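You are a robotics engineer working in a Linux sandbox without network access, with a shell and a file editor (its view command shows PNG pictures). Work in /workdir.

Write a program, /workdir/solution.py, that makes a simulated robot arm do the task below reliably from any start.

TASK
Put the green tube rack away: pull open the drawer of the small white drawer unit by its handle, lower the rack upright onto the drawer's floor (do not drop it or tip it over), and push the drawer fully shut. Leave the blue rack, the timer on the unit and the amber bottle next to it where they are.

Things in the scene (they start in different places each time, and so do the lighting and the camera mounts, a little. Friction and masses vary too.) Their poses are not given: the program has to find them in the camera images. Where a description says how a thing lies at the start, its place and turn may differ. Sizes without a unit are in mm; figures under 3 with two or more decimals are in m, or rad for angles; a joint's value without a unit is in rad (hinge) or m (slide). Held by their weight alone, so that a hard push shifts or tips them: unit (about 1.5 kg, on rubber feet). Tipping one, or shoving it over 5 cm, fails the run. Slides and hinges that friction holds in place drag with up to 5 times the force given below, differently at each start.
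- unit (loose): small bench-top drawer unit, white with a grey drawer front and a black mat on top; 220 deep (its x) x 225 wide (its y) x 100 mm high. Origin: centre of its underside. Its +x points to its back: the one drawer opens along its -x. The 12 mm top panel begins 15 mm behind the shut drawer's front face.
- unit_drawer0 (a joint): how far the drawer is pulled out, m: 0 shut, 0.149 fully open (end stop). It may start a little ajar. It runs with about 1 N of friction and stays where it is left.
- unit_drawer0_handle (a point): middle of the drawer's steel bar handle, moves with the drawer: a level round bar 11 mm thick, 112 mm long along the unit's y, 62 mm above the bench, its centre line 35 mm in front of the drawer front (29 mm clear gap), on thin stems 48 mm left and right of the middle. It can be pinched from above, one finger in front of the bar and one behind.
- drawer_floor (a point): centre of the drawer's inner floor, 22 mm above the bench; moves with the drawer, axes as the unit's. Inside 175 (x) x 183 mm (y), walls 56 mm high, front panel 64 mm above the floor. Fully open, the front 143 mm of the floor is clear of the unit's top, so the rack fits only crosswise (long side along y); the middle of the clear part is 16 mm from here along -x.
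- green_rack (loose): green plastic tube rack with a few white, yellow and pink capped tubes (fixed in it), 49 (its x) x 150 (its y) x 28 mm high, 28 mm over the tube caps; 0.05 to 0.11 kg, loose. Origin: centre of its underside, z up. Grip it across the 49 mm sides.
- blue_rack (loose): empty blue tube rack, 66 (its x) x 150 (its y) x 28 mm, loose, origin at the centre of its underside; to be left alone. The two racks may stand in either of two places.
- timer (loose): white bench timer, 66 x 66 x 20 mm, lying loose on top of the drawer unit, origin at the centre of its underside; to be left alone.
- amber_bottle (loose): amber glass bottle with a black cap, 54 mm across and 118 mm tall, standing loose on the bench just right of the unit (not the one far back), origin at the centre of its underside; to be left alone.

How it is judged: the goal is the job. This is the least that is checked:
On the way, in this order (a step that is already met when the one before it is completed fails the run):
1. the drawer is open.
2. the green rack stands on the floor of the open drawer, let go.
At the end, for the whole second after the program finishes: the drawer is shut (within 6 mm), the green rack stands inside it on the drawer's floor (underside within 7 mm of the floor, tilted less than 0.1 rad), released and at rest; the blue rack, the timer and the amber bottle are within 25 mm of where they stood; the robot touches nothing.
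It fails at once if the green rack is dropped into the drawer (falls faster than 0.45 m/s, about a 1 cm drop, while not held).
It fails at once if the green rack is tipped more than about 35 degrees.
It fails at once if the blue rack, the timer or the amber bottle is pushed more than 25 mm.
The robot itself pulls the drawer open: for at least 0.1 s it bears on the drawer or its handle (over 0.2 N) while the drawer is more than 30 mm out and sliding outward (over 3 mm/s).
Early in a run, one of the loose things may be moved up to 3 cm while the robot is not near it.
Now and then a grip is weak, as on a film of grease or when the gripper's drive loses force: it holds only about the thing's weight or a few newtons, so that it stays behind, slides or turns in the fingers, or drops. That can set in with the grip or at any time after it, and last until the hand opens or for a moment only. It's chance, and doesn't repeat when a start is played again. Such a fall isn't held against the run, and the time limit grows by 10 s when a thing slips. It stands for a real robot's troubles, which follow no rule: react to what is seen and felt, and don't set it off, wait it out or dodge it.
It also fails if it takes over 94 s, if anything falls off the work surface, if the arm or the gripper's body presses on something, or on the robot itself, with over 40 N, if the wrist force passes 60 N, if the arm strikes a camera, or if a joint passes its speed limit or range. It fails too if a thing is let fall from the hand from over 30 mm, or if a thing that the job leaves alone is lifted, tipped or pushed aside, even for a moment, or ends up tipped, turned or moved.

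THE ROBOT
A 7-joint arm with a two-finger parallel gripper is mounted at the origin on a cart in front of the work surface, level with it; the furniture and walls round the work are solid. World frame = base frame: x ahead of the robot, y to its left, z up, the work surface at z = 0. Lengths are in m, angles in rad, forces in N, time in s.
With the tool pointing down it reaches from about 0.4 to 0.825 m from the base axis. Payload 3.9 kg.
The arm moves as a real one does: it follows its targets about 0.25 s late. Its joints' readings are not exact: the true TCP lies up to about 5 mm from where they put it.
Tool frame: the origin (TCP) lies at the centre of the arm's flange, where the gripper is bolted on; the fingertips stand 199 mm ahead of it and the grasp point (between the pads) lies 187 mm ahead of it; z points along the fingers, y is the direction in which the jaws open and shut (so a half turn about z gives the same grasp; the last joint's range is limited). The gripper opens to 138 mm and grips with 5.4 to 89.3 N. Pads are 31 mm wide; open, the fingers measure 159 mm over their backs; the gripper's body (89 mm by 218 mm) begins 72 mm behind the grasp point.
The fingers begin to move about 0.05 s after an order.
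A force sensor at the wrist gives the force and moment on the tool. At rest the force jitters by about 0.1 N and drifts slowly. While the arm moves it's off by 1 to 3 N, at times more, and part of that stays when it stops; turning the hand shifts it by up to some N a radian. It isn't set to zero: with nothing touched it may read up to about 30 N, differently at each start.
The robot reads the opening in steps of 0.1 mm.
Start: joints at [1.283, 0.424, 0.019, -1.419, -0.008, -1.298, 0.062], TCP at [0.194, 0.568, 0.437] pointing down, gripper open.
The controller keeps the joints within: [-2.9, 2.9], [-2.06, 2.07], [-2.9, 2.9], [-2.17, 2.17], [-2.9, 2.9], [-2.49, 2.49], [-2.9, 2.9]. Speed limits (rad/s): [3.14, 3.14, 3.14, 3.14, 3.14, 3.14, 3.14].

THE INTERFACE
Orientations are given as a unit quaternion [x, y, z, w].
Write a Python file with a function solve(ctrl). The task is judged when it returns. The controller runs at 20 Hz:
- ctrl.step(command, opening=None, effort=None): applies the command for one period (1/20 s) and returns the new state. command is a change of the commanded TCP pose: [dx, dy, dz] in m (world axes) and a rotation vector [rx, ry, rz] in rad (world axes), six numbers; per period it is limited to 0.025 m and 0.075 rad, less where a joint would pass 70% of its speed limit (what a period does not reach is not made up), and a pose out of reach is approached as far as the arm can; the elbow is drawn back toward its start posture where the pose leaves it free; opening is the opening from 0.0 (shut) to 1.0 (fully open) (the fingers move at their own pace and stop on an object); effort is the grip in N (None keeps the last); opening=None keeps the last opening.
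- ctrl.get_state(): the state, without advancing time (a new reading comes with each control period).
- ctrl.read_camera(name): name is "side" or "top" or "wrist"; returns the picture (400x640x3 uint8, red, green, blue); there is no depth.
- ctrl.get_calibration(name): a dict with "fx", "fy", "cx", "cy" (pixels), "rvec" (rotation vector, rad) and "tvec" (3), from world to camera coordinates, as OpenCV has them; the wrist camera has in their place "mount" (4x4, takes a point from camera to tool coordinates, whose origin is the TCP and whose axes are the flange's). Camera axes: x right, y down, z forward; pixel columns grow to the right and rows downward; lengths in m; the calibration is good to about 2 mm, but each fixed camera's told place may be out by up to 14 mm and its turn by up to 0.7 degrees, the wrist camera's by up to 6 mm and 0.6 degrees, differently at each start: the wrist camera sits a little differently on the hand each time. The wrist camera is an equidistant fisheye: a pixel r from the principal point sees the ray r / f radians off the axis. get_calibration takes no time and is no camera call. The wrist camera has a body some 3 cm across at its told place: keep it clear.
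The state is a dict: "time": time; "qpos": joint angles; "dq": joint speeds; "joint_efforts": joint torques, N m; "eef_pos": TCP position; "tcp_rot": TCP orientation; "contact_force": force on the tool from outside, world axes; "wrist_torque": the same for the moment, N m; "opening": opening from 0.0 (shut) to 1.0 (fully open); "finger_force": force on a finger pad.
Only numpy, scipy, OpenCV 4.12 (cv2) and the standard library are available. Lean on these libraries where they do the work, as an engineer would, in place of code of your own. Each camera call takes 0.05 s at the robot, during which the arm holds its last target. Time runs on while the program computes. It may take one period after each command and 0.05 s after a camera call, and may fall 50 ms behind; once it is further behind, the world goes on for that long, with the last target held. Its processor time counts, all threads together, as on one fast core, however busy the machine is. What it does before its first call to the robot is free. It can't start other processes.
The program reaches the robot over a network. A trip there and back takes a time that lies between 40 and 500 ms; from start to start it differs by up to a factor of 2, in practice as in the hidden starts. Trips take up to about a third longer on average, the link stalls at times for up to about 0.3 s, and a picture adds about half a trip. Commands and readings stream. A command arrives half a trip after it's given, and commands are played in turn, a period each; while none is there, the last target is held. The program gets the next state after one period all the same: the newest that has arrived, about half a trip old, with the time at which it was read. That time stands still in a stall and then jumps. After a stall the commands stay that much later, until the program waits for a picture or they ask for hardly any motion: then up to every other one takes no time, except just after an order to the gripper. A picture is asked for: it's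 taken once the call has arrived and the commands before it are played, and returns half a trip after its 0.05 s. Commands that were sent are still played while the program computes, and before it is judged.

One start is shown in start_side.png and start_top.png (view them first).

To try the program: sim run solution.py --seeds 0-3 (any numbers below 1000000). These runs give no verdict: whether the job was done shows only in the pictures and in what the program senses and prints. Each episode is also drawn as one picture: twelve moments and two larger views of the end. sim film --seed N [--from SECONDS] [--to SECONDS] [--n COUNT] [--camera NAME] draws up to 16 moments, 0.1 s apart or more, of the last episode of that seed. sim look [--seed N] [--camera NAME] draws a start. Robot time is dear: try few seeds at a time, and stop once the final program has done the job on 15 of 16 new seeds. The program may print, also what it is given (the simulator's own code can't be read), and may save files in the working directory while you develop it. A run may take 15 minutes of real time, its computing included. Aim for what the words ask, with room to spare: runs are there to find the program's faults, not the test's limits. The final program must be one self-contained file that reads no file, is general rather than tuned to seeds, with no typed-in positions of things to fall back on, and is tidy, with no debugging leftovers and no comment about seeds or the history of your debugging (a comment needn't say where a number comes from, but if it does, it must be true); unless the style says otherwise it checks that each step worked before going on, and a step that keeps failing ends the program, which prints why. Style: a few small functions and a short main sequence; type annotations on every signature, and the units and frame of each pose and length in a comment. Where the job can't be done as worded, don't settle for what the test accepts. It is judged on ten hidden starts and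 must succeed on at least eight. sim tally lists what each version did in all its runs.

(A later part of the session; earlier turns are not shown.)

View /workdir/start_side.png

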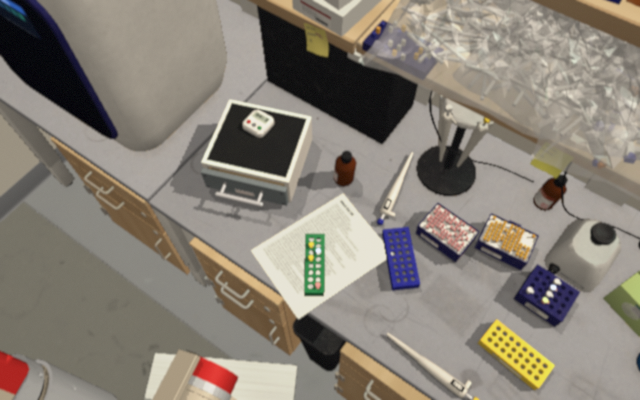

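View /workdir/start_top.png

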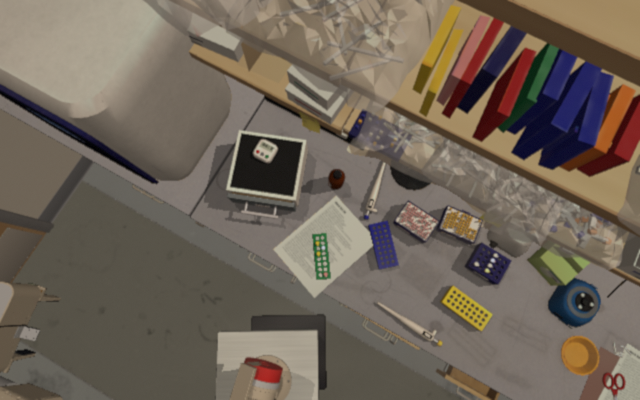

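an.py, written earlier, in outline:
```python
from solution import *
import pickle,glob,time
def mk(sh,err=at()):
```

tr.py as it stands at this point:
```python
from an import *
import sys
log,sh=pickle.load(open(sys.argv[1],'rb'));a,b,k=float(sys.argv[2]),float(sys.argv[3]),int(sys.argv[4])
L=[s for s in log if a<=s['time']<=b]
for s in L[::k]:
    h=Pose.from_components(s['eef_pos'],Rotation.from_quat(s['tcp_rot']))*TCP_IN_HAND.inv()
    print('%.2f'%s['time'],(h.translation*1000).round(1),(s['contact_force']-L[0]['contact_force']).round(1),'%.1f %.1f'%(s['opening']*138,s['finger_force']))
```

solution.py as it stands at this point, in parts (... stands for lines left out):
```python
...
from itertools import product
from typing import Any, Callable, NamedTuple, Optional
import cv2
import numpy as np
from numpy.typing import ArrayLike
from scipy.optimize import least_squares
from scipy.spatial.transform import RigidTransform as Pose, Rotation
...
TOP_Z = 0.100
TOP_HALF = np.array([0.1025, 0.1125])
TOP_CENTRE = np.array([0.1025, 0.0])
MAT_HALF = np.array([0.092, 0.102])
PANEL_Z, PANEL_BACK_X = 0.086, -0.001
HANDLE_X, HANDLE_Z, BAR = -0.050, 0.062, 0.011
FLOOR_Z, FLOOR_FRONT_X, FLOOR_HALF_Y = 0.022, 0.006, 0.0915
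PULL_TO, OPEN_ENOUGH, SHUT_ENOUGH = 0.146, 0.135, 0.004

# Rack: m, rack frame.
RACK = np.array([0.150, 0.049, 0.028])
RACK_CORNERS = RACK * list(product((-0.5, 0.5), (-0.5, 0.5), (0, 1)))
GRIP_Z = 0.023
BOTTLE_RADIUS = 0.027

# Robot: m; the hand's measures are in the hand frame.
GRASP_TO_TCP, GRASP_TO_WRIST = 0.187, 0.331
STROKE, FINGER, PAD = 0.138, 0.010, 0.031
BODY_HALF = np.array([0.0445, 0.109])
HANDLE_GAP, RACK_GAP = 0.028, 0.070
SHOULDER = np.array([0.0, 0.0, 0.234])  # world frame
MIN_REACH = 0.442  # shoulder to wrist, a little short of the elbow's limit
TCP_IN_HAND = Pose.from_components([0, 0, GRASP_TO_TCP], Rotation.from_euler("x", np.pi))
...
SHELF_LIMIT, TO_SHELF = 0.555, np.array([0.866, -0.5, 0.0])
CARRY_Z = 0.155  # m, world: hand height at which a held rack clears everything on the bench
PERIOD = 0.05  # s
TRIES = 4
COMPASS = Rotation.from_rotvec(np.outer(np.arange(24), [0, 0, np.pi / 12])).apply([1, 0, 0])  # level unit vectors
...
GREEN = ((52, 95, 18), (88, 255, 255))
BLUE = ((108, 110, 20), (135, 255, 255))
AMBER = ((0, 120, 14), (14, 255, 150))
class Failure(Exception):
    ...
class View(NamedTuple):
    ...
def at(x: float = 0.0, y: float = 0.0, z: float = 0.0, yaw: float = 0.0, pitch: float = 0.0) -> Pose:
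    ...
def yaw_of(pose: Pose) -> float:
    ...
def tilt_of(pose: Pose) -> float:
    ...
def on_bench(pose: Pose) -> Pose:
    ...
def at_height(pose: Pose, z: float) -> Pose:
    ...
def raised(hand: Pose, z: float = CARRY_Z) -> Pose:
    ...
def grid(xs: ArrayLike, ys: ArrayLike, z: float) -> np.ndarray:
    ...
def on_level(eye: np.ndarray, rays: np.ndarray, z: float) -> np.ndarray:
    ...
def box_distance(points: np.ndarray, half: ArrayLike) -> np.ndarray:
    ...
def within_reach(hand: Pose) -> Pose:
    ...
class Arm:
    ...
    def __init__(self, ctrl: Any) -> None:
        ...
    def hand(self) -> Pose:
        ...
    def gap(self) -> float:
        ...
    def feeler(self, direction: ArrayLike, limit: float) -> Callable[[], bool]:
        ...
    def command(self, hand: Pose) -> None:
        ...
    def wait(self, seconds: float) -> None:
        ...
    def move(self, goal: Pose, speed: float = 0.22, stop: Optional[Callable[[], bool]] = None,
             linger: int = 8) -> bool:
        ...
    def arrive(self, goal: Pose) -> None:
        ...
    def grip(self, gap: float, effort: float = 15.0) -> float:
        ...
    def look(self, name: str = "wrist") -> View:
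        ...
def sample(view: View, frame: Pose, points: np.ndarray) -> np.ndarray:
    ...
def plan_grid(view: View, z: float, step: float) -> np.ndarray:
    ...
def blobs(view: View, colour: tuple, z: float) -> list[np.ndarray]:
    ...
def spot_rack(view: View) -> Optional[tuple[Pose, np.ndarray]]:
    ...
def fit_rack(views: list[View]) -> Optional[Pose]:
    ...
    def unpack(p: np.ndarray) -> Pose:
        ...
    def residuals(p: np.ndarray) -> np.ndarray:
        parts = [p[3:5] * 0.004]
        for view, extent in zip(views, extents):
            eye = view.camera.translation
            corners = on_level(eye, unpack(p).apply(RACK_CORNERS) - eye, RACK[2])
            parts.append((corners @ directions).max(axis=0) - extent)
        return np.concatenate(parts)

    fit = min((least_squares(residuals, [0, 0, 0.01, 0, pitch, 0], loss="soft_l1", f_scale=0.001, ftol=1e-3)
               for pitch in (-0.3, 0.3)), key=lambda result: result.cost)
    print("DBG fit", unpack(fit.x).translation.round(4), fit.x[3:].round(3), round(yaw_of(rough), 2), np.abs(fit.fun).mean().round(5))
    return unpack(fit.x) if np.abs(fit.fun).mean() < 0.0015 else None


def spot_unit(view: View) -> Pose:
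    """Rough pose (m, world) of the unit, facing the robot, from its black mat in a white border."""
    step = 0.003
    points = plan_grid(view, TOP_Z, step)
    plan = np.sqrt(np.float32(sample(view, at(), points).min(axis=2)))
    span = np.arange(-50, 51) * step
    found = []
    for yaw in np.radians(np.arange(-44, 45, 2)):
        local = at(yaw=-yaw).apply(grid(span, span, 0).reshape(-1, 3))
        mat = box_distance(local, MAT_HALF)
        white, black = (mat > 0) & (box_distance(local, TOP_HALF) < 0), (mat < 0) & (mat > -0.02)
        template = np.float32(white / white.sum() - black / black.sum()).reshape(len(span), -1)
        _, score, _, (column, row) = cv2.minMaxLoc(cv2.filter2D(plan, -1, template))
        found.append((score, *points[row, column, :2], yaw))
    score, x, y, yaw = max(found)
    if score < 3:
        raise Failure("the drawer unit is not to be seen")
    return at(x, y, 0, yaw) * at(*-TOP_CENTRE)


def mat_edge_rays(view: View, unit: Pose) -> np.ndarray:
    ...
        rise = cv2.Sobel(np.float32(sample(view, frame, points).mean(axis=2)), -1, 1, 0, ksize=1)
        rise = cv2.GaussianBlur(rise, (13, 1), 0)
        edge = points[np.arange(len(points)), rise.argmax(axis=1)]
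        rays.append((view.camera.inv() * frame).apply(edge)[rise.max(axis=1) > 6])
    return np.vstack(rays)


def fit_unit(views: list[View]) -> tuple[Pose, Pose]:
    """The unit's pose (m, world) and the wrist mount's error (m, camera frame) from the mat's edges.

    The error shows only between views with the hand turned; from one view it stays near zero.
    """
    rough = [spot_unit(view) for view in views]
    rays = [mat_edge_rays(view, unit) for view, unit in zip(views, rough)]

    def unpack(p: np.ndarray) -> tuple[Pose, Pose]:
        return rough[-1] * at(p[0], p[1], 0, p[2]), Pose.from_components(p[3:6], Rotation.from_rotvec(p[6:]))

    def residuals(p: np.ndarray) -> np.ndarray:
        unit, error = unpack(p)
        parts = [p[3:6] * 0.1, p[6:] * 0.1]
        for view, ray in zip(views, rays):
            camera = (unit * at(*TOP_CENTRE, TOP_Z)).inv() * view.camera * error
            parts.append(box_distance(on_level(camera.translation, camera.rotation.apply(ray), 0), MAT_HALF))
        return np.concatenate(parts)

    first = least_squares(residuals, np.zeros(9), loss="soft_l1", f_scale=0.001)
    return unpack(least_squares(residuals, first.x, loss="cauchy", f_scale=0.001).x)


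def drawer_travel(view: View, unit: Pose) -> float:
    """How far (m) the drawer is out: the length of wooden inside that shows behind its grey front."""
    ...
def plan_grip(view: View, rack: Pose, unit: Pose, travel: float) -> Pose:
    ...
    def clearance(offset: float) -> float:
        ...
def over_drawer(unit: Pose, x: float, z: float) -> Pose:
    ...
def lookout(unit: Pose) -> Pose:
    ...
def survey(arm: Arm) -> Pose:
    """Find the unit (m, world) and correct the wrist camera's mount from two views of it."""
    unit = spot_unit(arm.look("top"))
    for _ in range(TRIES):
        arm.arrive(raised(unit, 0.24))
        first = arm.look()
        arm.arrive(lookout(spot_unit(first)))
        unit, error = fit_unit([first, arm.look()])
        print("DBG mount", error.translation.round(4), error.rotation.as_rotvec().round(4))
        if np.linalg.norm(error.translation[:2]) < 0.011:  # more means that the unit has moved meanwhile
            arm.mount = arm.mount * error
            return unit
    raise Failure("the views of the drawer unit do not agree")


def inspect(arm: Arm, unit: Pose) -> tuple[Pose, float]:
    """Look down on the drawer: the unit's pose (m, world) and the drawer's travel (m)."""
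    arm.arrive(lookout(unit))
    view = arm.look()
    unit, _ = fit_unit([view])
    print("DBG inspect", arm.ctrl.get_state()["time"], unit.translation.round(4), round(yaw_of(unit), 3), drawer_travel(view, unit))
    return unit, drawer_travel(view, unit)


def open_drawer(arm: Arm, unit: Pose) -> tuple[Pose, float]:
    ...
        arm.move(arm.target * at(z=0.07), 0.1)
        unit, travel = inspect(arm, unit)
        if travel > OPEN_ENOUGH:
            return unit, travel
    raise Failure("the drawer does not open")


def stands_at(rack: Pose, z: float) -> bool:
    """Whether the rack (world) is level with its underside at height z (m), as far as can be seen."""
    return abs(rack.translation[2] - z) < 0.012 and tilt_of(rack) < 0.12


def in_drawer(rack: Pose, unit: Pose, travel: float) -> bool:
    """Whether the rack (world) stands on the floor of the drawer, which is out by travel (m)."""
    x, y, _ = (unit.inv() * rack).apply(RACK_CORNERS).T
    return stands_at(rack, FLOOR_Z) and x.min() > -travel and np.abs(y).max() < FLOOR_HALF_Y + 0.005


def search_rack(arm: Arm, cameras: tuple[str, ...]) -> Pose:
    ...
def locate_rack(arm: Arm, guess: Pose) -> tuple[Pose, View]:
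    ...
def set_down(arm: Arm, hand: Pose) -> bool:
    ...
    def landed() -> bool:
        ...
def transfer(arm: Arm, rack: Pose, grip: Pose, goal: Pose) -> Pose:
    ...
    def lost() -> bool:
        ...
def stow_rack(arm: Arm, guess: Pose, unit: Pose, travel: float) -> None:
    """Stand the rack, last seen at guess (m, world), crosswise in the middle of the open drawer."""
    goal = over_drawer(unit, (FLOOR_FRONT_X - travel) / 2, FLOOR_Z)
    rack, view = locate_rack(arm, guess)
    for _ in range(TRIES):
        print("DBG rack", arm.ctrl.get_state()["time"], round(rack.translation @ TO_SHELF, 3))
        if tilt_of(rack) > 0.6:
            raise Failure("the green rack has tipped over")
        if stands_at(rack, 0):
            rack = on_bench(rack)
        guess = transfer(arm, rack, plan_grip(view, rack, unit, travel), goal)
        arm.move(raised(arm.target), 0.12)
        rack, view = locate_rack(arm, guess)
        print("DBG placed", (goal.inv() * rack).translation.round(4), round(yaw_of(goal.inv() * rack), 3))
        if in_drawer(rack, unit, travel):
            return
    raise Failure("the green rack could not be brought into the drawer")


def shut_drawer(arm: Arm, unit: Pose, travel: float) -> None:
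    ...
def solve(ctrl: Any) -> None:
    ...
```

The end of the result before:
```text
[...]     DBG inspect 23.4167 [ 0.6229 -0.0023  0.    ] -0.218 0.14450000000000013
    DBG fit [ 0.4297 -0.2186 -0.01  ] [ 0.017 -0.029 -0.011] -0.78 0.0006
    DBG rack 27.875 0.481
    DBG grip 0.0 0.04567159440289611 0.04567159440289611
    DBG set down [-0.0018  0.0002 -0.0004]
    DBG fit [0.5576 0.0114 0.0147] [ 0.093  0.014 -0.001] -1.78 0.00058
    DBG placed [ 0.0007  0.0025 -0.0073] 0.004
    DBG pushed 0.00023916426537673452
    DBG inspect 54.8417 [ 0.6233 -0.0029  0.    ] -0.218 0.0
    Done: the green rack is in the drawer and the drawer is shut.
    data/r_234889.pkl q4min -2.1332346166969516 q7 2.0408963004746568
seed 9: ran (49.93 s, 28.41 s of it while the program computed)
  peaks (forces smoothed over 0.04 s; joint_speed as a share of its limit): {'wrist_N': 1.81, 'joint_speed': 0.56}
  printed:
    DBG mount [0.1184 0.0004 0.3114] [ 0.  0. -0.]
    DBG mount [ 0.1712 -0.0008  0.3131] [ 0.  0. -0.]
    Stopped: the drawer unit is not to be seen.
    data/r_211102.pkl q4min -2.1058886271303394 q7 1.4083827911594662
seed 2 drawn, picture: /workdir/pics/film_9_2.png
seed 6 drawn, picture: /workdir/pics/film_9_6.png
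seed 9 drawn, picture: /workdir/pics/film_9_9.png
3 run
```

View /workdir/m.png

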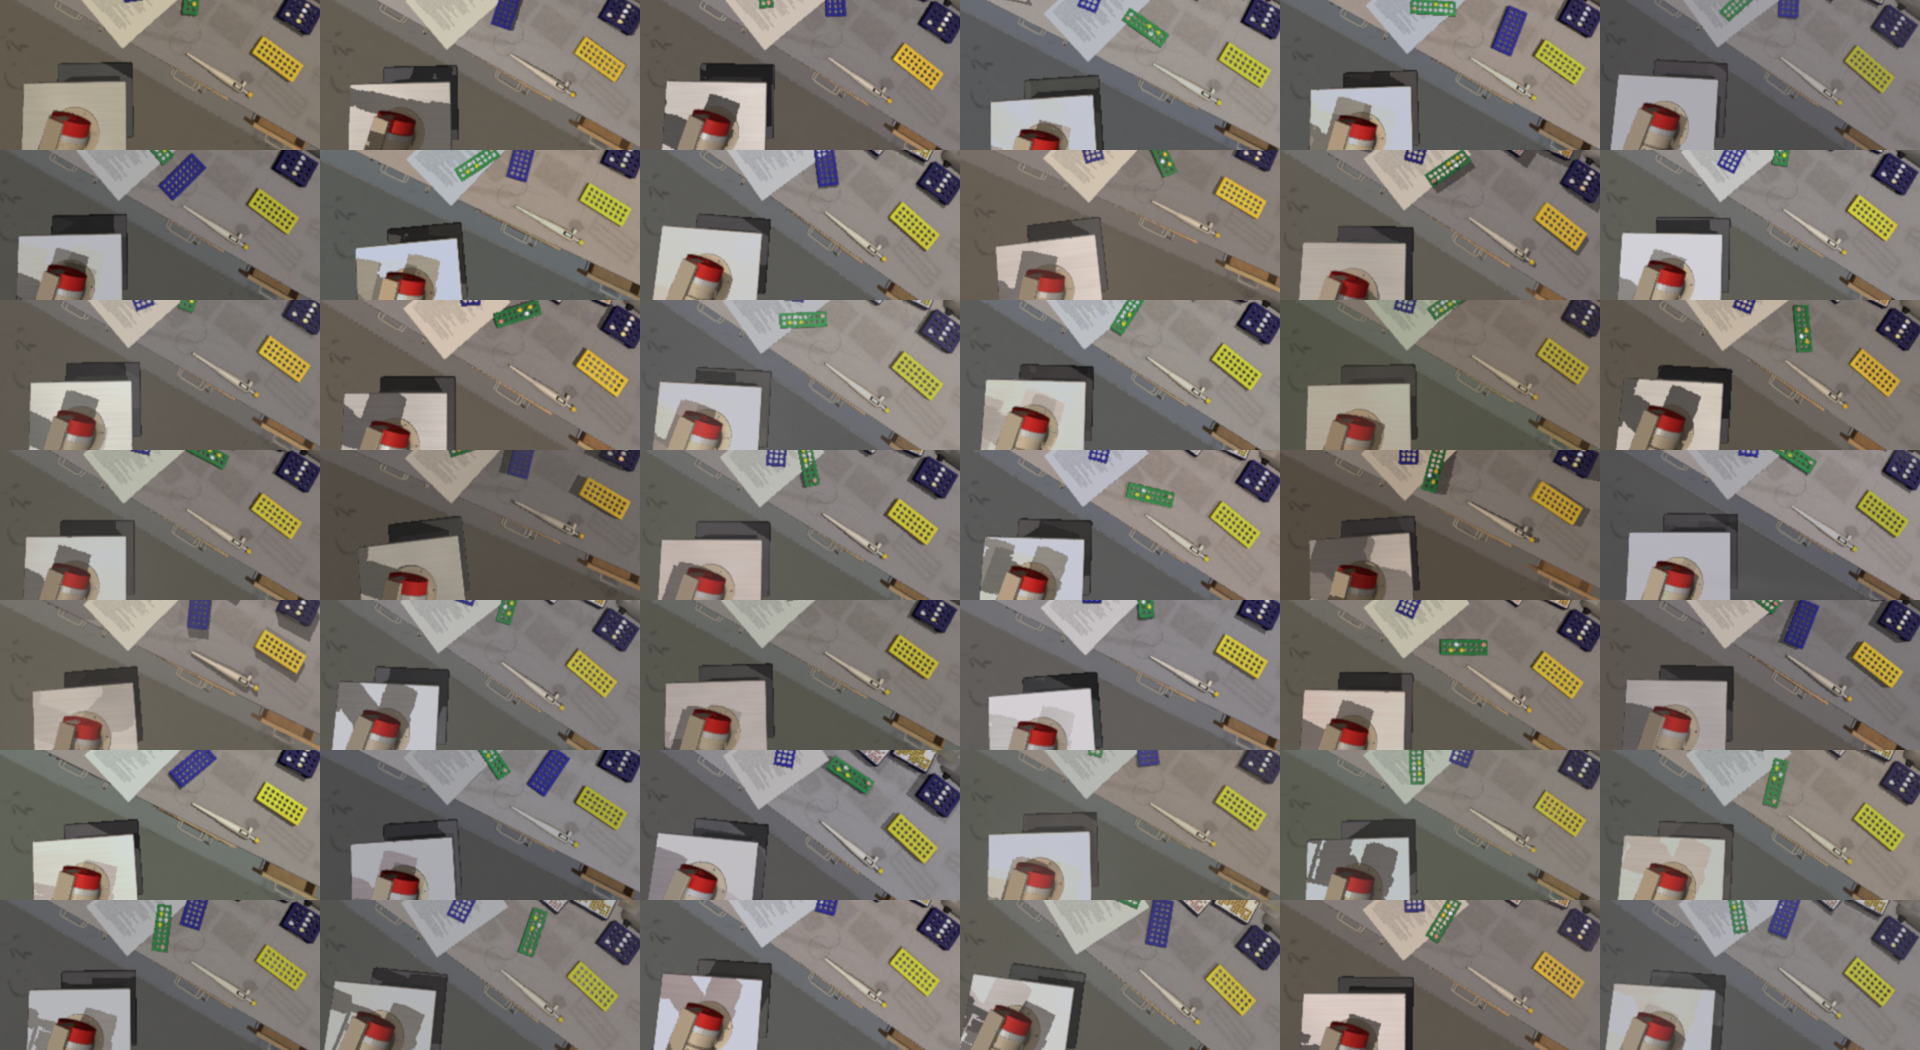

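```bash
cd /workdir; cat > a2.py <<'E'
from an import *
sh=pickle.load(open('data/r_211102.pkl','rb'))[1]
r0=np.hstack([s[1] for s in sh[2:5]]);print([f(spot_unit(mk(s))) for s in sh[1:4]])
rows=[r0]
for fn in ('data/r_173068.pkl','data/r_234889.pkl'):
    sh=pickle.load(open(fn,'rb'))[1];u,e=fit_unit([mk(sh[2]),mk(sh[3])]);row=[]
    for i,j,z in ((6,7,0),(-3,-2,.022)):
        vs=[mk(sh[i],e),mk(sh[j],e)];r=at(z=z)*on_bench(fit_rack(vs))
        for v in vs:
            g=grid(np.arange(-120,120)*.0005,np.arange(-200,200)*.0005,.028)
            o=sample(v,r*at(yaw=np.pi/2),g);m=cv2.inRange(cv2.cvtColor(o,cv2.COLOR_RGB2HSV),*GREEN)
            print(np.array(cv2.boundingRect(m))*.5-[60,100,0,0],(r*at(yaw=np.pi/2)).inv().apply(v.camera.translation).round(3))
            o=cv2.resize(o,None,fx=2,fy=2);cv2.drawContours(o,[c*2 for c in cv2.findContours(m,0,1)[0]],-1,(255,0,0));row.append(o)
    rows.append(np.hstack(row))
cv2.imwrite('m.png',np.vstack(rows)[...,::-1])
E
python3 a2.py
```

View /workdir/m.png

```text
[(array([0.5475, 0.0473, 0.    ]), -0.14), (array([ 0.7022, -0.1986,  0.    ]), 0.0), (array([ 0.3833, -0.3809,  0.    ]), 0.14)]
DBG fit [ 0.5889 -0.203  -0.0078] [0.121 0.007 0.008] -2.21 0.00055
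[-35.  -75.   54.5 148. ] [-0.136 -0.02   0.364]
[-29.5 -74.5  49.5 148.5] [-0.065 -0.018  0.365]
DBG fit [0.452  0.0586 0.0158] [0.088 0.013 0.005] -1.88 0.00052
[-29.  -74.5  50.  148. ] [-0.076 -0.001  0.343]
[-25.5 -74.   47.  148. ] [-0.005 -0.002  0.343]
DBG fit [ 0.4297 -0.2186 -0.01  ] [ 0.017 -0.029 -0.011] -0.78 0.0006
[-30.5 -73.   51.  147.5] [-0.093  0.022  0.36 ]
[-24.  -72.5  47.5 147.5] [-0.026  0.022  0.36 ]
DBG fit [0.5576 0.0114 0.0147] [ 0.093  0.014 -0.001] -1.78 0.00058
[-29.  -73.   49.5 147.5] [-0.075  0.005  0.338]
[-25.5 -74.   46.5 147.5] [-0.004  0.001  0.338]
```

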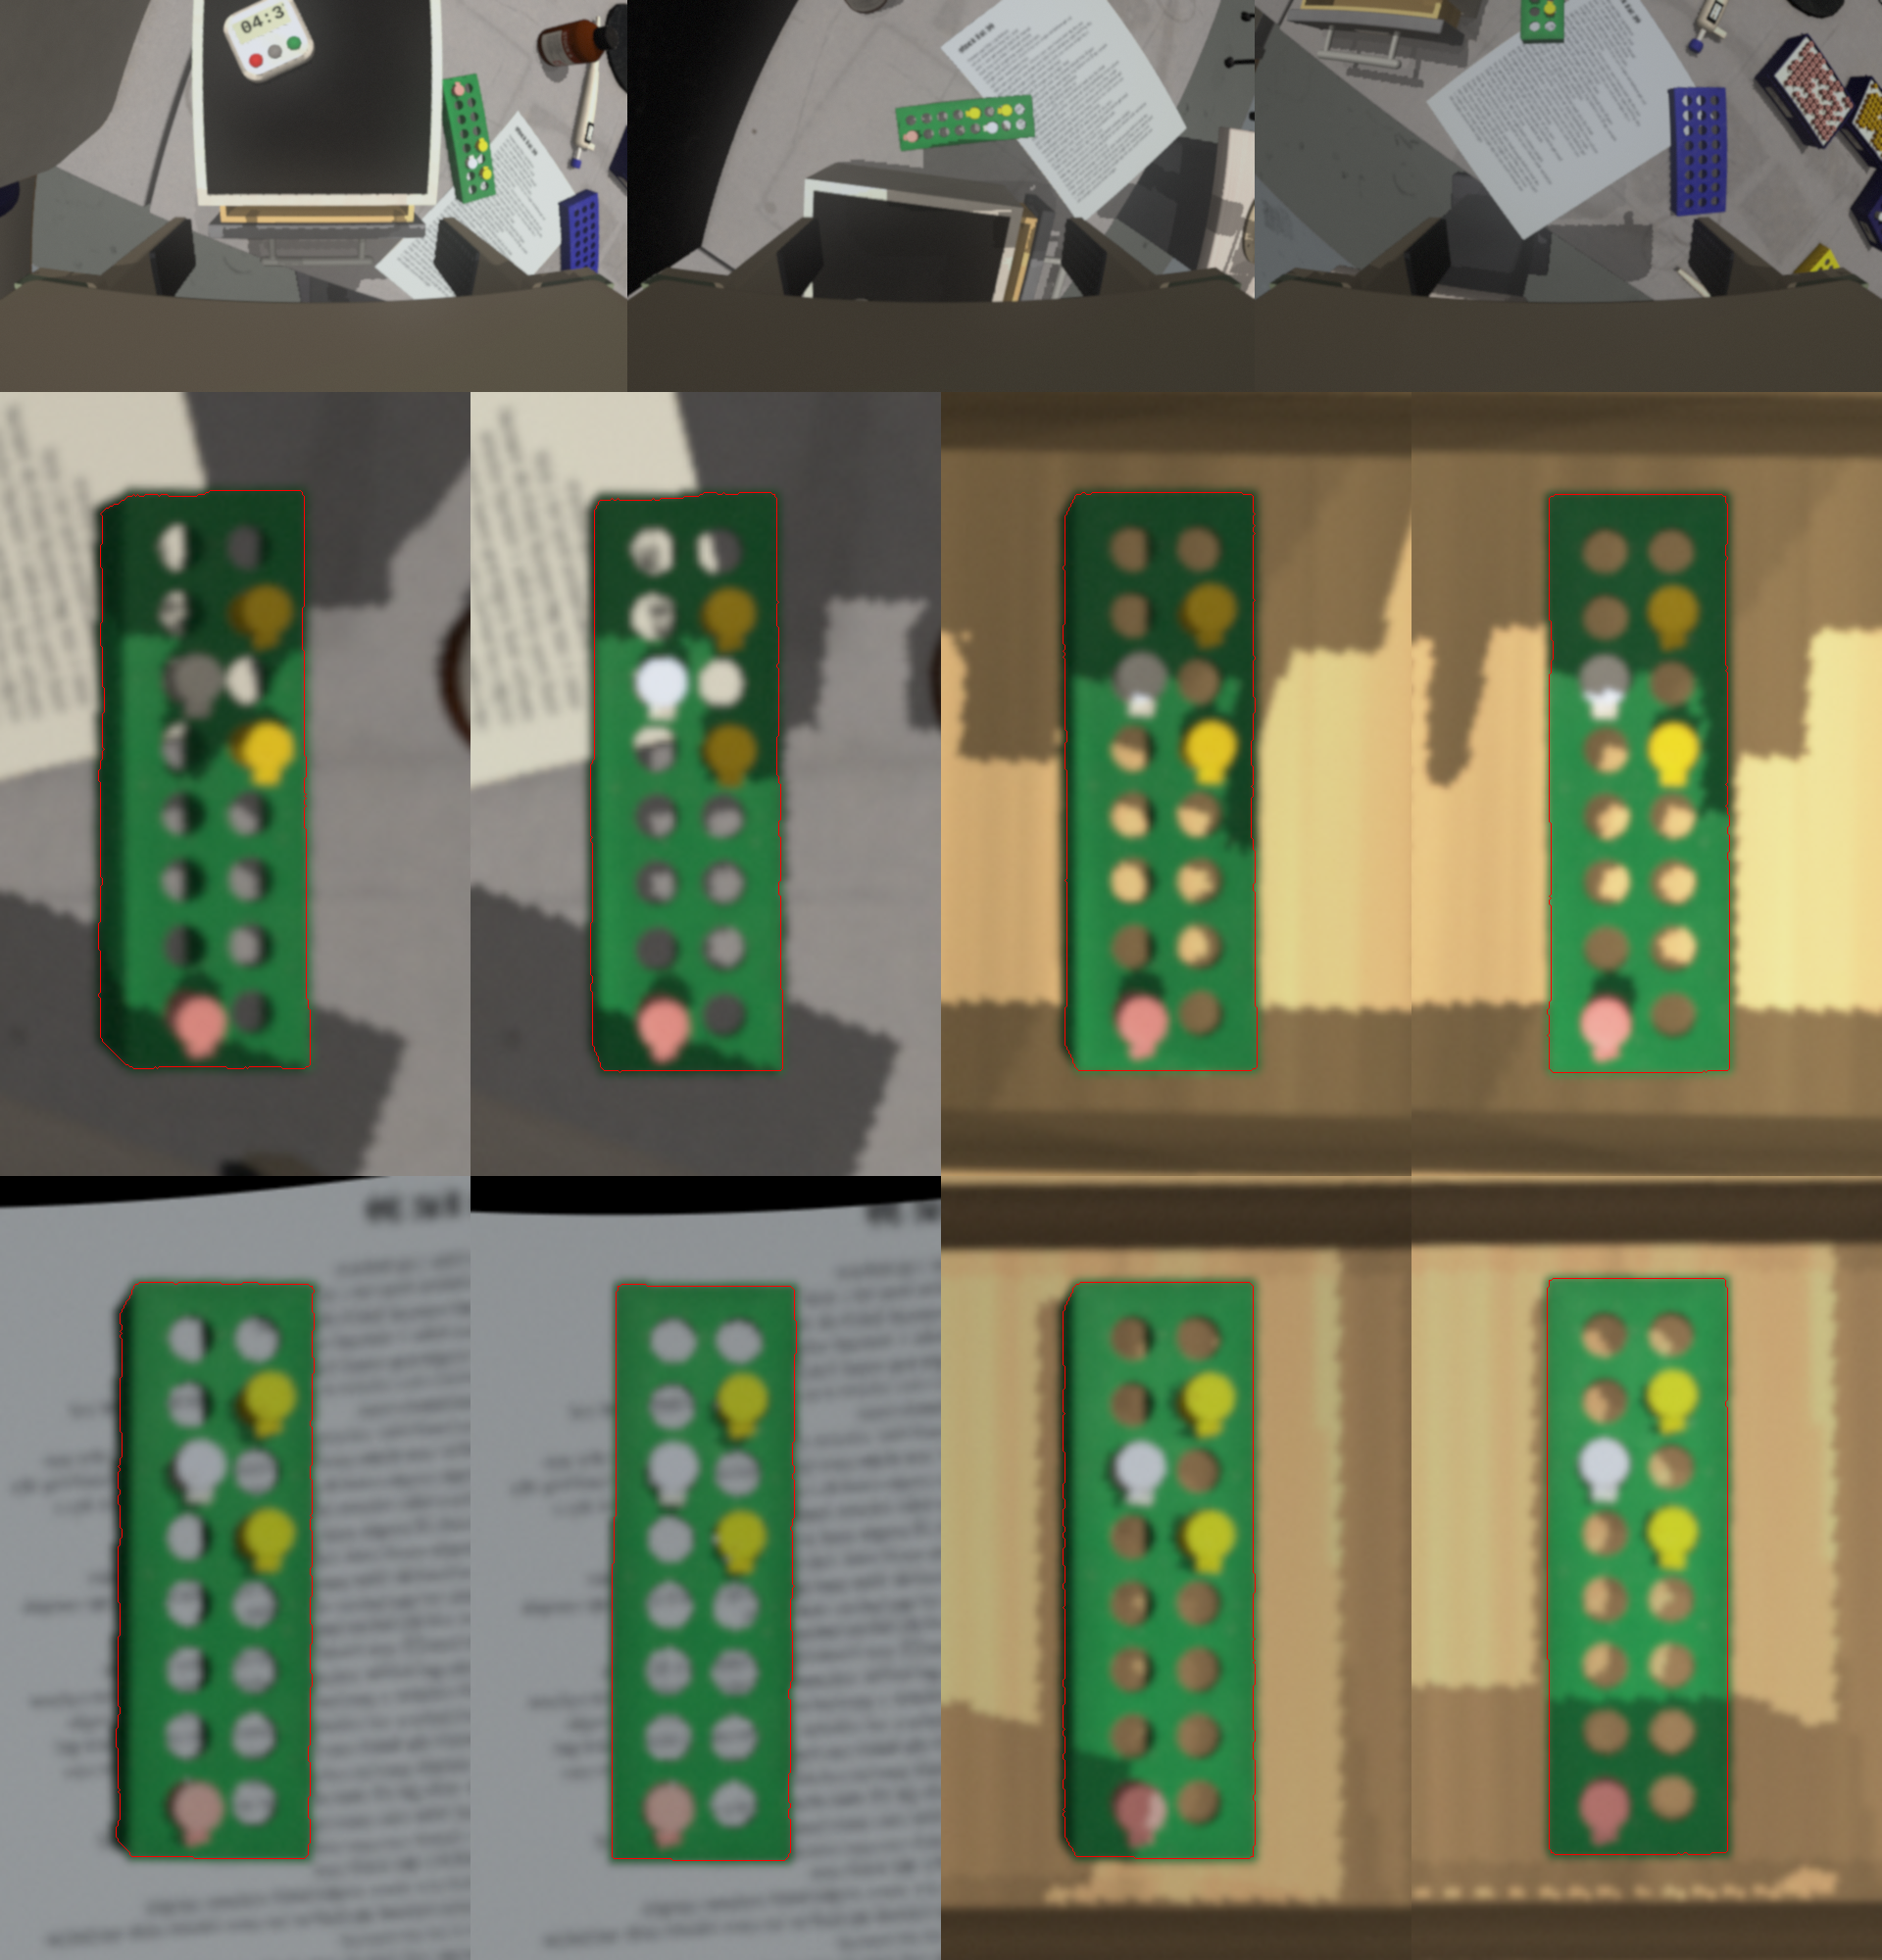

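```bash
cd /workdir; cat > ed.py <<'E'
s=open('solution.py').read()
def rep(a,b):
    global s
    assert s.count(a)==1,a
    s=s.replace(a,b)
def repf(name,new):
    global s
    i=s.index('def '+name+'(');j=s.index('\n\n\n',i)
    s=s[:i]+new.strip('\n')+s[j:]
def save():
    open('solution.py','w').write(s);open('dev.py','w').write(s+open('wrap.txt').read())
E
sed -i 's/^    finally:/    finally:\n        C().read_camera("top")/' wrap.txt
python3 - <<'E'
from ed import *
rep('RACK = np.array([0.150, 0.049, 0.028])','RACK = np.array([0.150, 0.049, 0.021])  # the green block, without the caps')
rep('GRIP_Z = 0.023','GRIP_Z = 0.021')
rep('''def spot_unit(view: View) -> Pose:
    """Rough pose (m, world) of the unit, facing the robot, from its black mat in a white border."""''','''def spot_unit(view: View, guess: Optional[Pose] = None) -> Pose:
    """Rough pose (m, world) of the unit from its black mat in a white border, near guess if given."""''')
rep('''    span = np.arange(-50, 51) * step
''','''    near = guess is None or np.linalg.norm(points - guess.apply([*TOP_CENTRE, TOP_Z]), axis=2) < 0.08
    span = np.arange(-50, 51) * step
''')
rep('cv2.filter2D(plan, -1, template))','cv2.filter2D(plan, -1, template) * near)')
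rep('if score < 3:','if score < 2:')
rep('def fit_unit(views: list[View])','def fit_unit(views: list[View], guess: Pose)')
rep('[spot_unit(view) for','[spot_unit(view, guess) for')
rep('spot_unit(first)','spot_unit(first, unit)')
rep('fit_unit([first, arm.look()])','fit_unit([first, arm.look()], unit)')
rep('fit_unit([view])','fit_unit([view], unit)')
rep('loss="soft_l1", f_scale=0.001)','loss="soft_l1", f_scale=0.001, max_nfev=25)')
rep('loss="cauchy", f_scale=0.001)','loss="cauchy", f_scale=0.001, max_nfev=25)')
rep('p[3:5] * 0.004','p[3:5] * [0.01, 0.004]')
rep('''        if stands_at(rack, 0):
''','''        if rack.translation[2] < 0.008:
''')
rep('''def stands_at(rack: Pose, z: float) -> bool:
    """Whether the rack (world) is level with its underside at height z (m), as far as can be seen."""
    return abs(rack.translation[2] - z) < 0.012 and tilt_of(rack) < 0.12


''','')
rep('''    x, y, _ = (unit.inv() * rack).apply(RACK_CORNERS).T
    return stands_at(rack, FLOOR_Z) and x.min()''','''    x, y, _ = (unit.inv() * rack).apply(RACK_CORNERS).T
    level = abs(rack.translation[2] - FLOOR_Z) < 0.012 and tilt_of(rack) < 0.25
    return level and x.min()''')
rep('(FLOOR_FRONT_X - travel) / 2, FLOOR_Z)','(FLOOR_FRONT_X - travel) / 2 - 0.007, FLOOR_Z)  # room at the top panel')
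save()
E
cat > a3.py <<'E'
from an import *
sh=pickle.load(open('data/r_211102.pkl','rb'))[1];print(f(spot_unit(mk(sh[2]),spot_unit(mk(sh[1])))))
for fn in ('data/r_173068.pkl','data/r_234889.pkl'):
    sh=pickle.load(open(fn,'rb'))[1];u,e=fit_unit([mk(sh[2]),mk(sh[3])],spot_unit(mk(sh[1])));print(e.translation)
    for i,j in ((6,7),(-3,-2)): fit_rack([mk(sh[i],e),mk(sh[j],e)])
E
python3 a3.py; python3 tr.py data/r_173068.pkl 28.3 30.2 2; sim run dev.py --seeds 2,9,31,20
```

```text
(array([0.5352, 0.0436, 0.    ]), -0.14)
[ 2.51040701e-03 -3.48998603e-03  1.01695877e-05]
DBG fit [ 5.871e-01 -2.017e-01  1.000e-04] [0.021 0.017 0.013] -2.22 0.00051
DBG fit [0.451  0.0586 0.022 ] [0.061 0.029 0.002] -1.87 0.00057
[ 7.16341527e-05 -1.58484156e-03  6.10923782e-03]
DBG fit [ 0.4289 -0.2193 -0.0023] [-0.057 -0.019 -0.005] -0.78 0.00066
DBG fit [0.5568 0.0113 0.0213] [ 0.075  0.004 -0.005] -1.79 0.0006
28.33 [ 609.3 -173.7   56.2] [0. 0. 0.] 70.0 0.0
28.44 [ 611.  -174.1   52.7] [1.6 0.2 0.1] 70.0 0.0
28.54 [ 609.3 -173.7   46.5] [ 0.5  0.9 -0.1] 70.0 0.0
28.63 [ 608.3 -173.6   40.6] [ 1.   0.3 -0.4] 70.0 0.0
28.73 [ 607.6 -173.4   34.7] [ 1.1  0.3 -0.3] 70.0 0.0
28.84 [ 607.1 -173.3   27.7] [ 0.5  0.5 -0.1] 70.0 0.0
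28.93 [ 606.9 -173.3   23.1] [ 0.   0.7 -0.9] 70.0 0.0
29.02 [ 606.8 -173.2   19.5] [ 0.   0.1 -0.9] 70.0 0.0
29.14 [ 606.7 -173.3   17.7] [-1.6  0.8  7.7] 70.0 4.0
29.24 [ 606.9 -172.9   17.6] [-3.   0.5 13.3] 70.0 6.6
29.33 [ 607.  -172.9   17.6] [-3.5  1.2 14. ] 70.0 7.2
29.43 [ 607.  -172.9   17.6] [-3.6  1.5 15.3] 70.0 7.8
29.53 [ 606.9 -172.9   17.6] [-3.6  1.4 16.2] 70.0 8.2
29.64 [ 607.  -172.9   17.6] [-3.7  1.3 16.8] 70.0 8.6
29.73 [ 607.  -172.9   17.6] [-3.8  1.4 17.3] 70.0 8.8
29.82 [ 607.  -172.9   17.6] [-3.9  1.4 17.7] 70.0 9.1
29.94 [ 607.  -172.9   17.5] [-4.1  1.4 18.3] 70.0 9.3
30.03 [ 607.  -172.9   17.5] [-3.7  1.1 17.7] 70.0 9.1
30.14 [ 606.6 -172.8   18. ] [ 1.4  0.  -1.2] 70.0 0.0
seed 2: ran (54.94 s, 1.85 s of it while the program computed)
  peaks (forces smoothed over 0.04 s; joint_speed as a share of its limit): {'wrist_N': 10.46, 'joint_speed': 0.43}
  printed:
    DBG mount [ 0.0024 -0.0035  0.    ] [ 0.0007 -0.0074 -0.0012]
    DBG inspect 11.0917 [0.5157 0.0395 0.    ] -0.281 0.01450000000000002
    DBG inspect 22.425 [0.516  0.0393 0.    ] -0.281 0.14300000000000013
    DBG fit [ 5.871e-01 -2.017e-01 -2.000e-04] [0.008 0.017 0.011] -2.21 0.00059
    DBG rack 25.9667 0.609
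    DBG amber [ 0.651 -0.286] [0.056 0.064] [0.03  0.101 0.   ]
    DBG grip -0.034999999999999996 -0.005812105032622909 -0.028617110463434077
    DBG set down [-0.001   0.0001 -0.0002]
    DBG fit [0.4456 0.0612 0.023 ] [0.078 0.011 0.006] -1.86 0.00064
    DBG placed [-0.0016  0.0018  0.001 ] -0.002
    DBG pushed 0.00039355300196891596
    DBG inspect 53.35 [0.5163 0.0394 0.    ] -0.283 0.0
    Done: the green rack is in the drawer and the drawer is shut.
    data/r_173068.pkl q4min -2.1337939023221453 q7 2.2837753648477044
seed 9: ran (54.68 s, 1.9 s of it while the program computed)
  peaks (forces smoothed over 0.04 s; joint_speed as a share of its limit): {'wrist_N': 10.43, 'joint_speed': 0.53}
  printed:
    DBG mount [ 0.0002 -0.0006  0.0045] [-0.0039 -0.004  -0.0009]
    DBG inspect 10.825 [0.5316 0.0455 0.    ] -0.139 0.022500000000000027
    DBG inspect 21.8083 [0.531  0.0451 0.    ] -0.138 0.14250000000000013
    DBG fit [ 0.5659 -0.1425 -0.0039] [ 0.053 -0.018  0.003] 0.11 0.00062
    DBG rack 26.3167 0.561
    DBG amber [ 0.672 -0.312] [0.038 0.066] [ 0.086 -0.18   0.   ]
    DBG grip -0.06 -0.02581581697802106 -0.038832816902026855
    DBG set down [-0.0005  0.     -0.0008]
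    DBG fit [0.4602 0.0538 0.019 ] [ 0.1   -0.005 -0.002] -1.71 0.00089
    DBG placed [ 0.0011  0.0039 -0.003 ] -0.007
    DBG pushed 0.0008894489940265426
    DBG inspect 53.1167 [0.5319 0.0452 0.    ] -0.14 0.0
    Done: the green rack is in the drawer and the drawer is shut.
    data/r_211102.pkl q4min -2.1284981779739804 q7 2.100923391701802
seed 31: ran (53.7 s, 1.86 s of it while the program computed)
  peaks (forces smoothed over 0.04 s; joint_speed as a share of its limit): {'wrist_N': 11.43, 'joint_speed': 0.41}
  printed:
    DBG mount [-0.0016  0.0022  0.0031] [-0.0006 -0.0089 -0.0012]
    DBG inspect 11.3333 [ 0.6186 -0.0484  0.    ] -0.207 0.01500000000000002
    DBG inspect 22.4583 [ 0.6185 -0.0483  0.    ] -0.207 0.14350000000000013
    DBG fit [ 0.4673 -0.3055 -0.001 ] [ 0.038 -0.031 -0.001] -1.89 0.00059
    DBG rack 25.9917 0.557
    DBG amber [ 0.589 -0.261] [0.067 0.055] [-0.081  0.102  0.   ]
    DBG grip 0.0050000000000000044 0.01647475656676916 0.011721662597024105
    DBG set down [-0.0005  0.0001 -0.0002]
    DBG fit [ 0.5468 -0.0337  0.0206] [ 0.069  0.    -0.003] -1.78 0.00073
    DBG placed [ 0.0005  0.0025 -0.0014] -0.005
    DBG pushed 0.0007030412721877877
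    DBG inspect 52.1917 [ 0.619  -0.0486  0.    ] -0.206 0.0
    Done: the green rack is in the drawer and the drawer is shut.
    data/r_153777.pkl q4min -2.1302679548670507 q7 1.9494906721001417
seed 20: ran (54.49 s, 1.93 s of it while the program computed)
  peaks (forces smoothed over 0.04 s; joint_speed as a share of its limit): {'wrist_N': 10.65, 'joint_speed': 0.44}
  printed:
    DBG mount [ 0.0014 -0.0007  0.0042] [0.0028 0.0013 0.0003]
    DBG inspect 11.375 [ 0.5291 -0.0567  0.    ] -0.234 0.011500000000000017
    DBG inspect 22.6833 [ 0.5292 -0.0568  0.    ] -0.234 0.14200000000000013
    DBG fit [ 0.4366 -0.258  -0.0054] [ 0.057 -0.02   0.001] -1.36 0.00069
    DBG rack 26.3833 0.507
    DBG amber [ 0.61  -0.285] [0.055 0.084] [0.062 0.164 0.   ]
    DBG grip 0.0 0.026049650798261097 0.026049650798261097
    DBG set down [-0.0013  0.0003 -0.001 ]
    DBG fit [ 0.4595 -0.0392  0.0196] [ 0.09  -0.039 -0.006] -1.81 0.00078
    DBG placed [-0.0011  0.0031 -0.0024] -0.009
    DBG pushed 0.00015944980313348234
    DBG inspect 52.8917 [ 0.5298 -0.0569  0.    ] -0.235 0.0
    Done: the green rack is in the drawer and the drawer is shut.
    data/r_154637.pkl q4min -2.1306780143797965 q7 1.9976169475937022
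seed 2 drawn, picture: /workdir/pics/film_13_2.png
seed 9 drawn, picture: /workdir/pics/film_13_9.png
seed 20 drawn, picture: /workdir/pics/film_13_20.png
seed 31 drawn, picture: /workdir/pics/film_13_31.png
4 run
```

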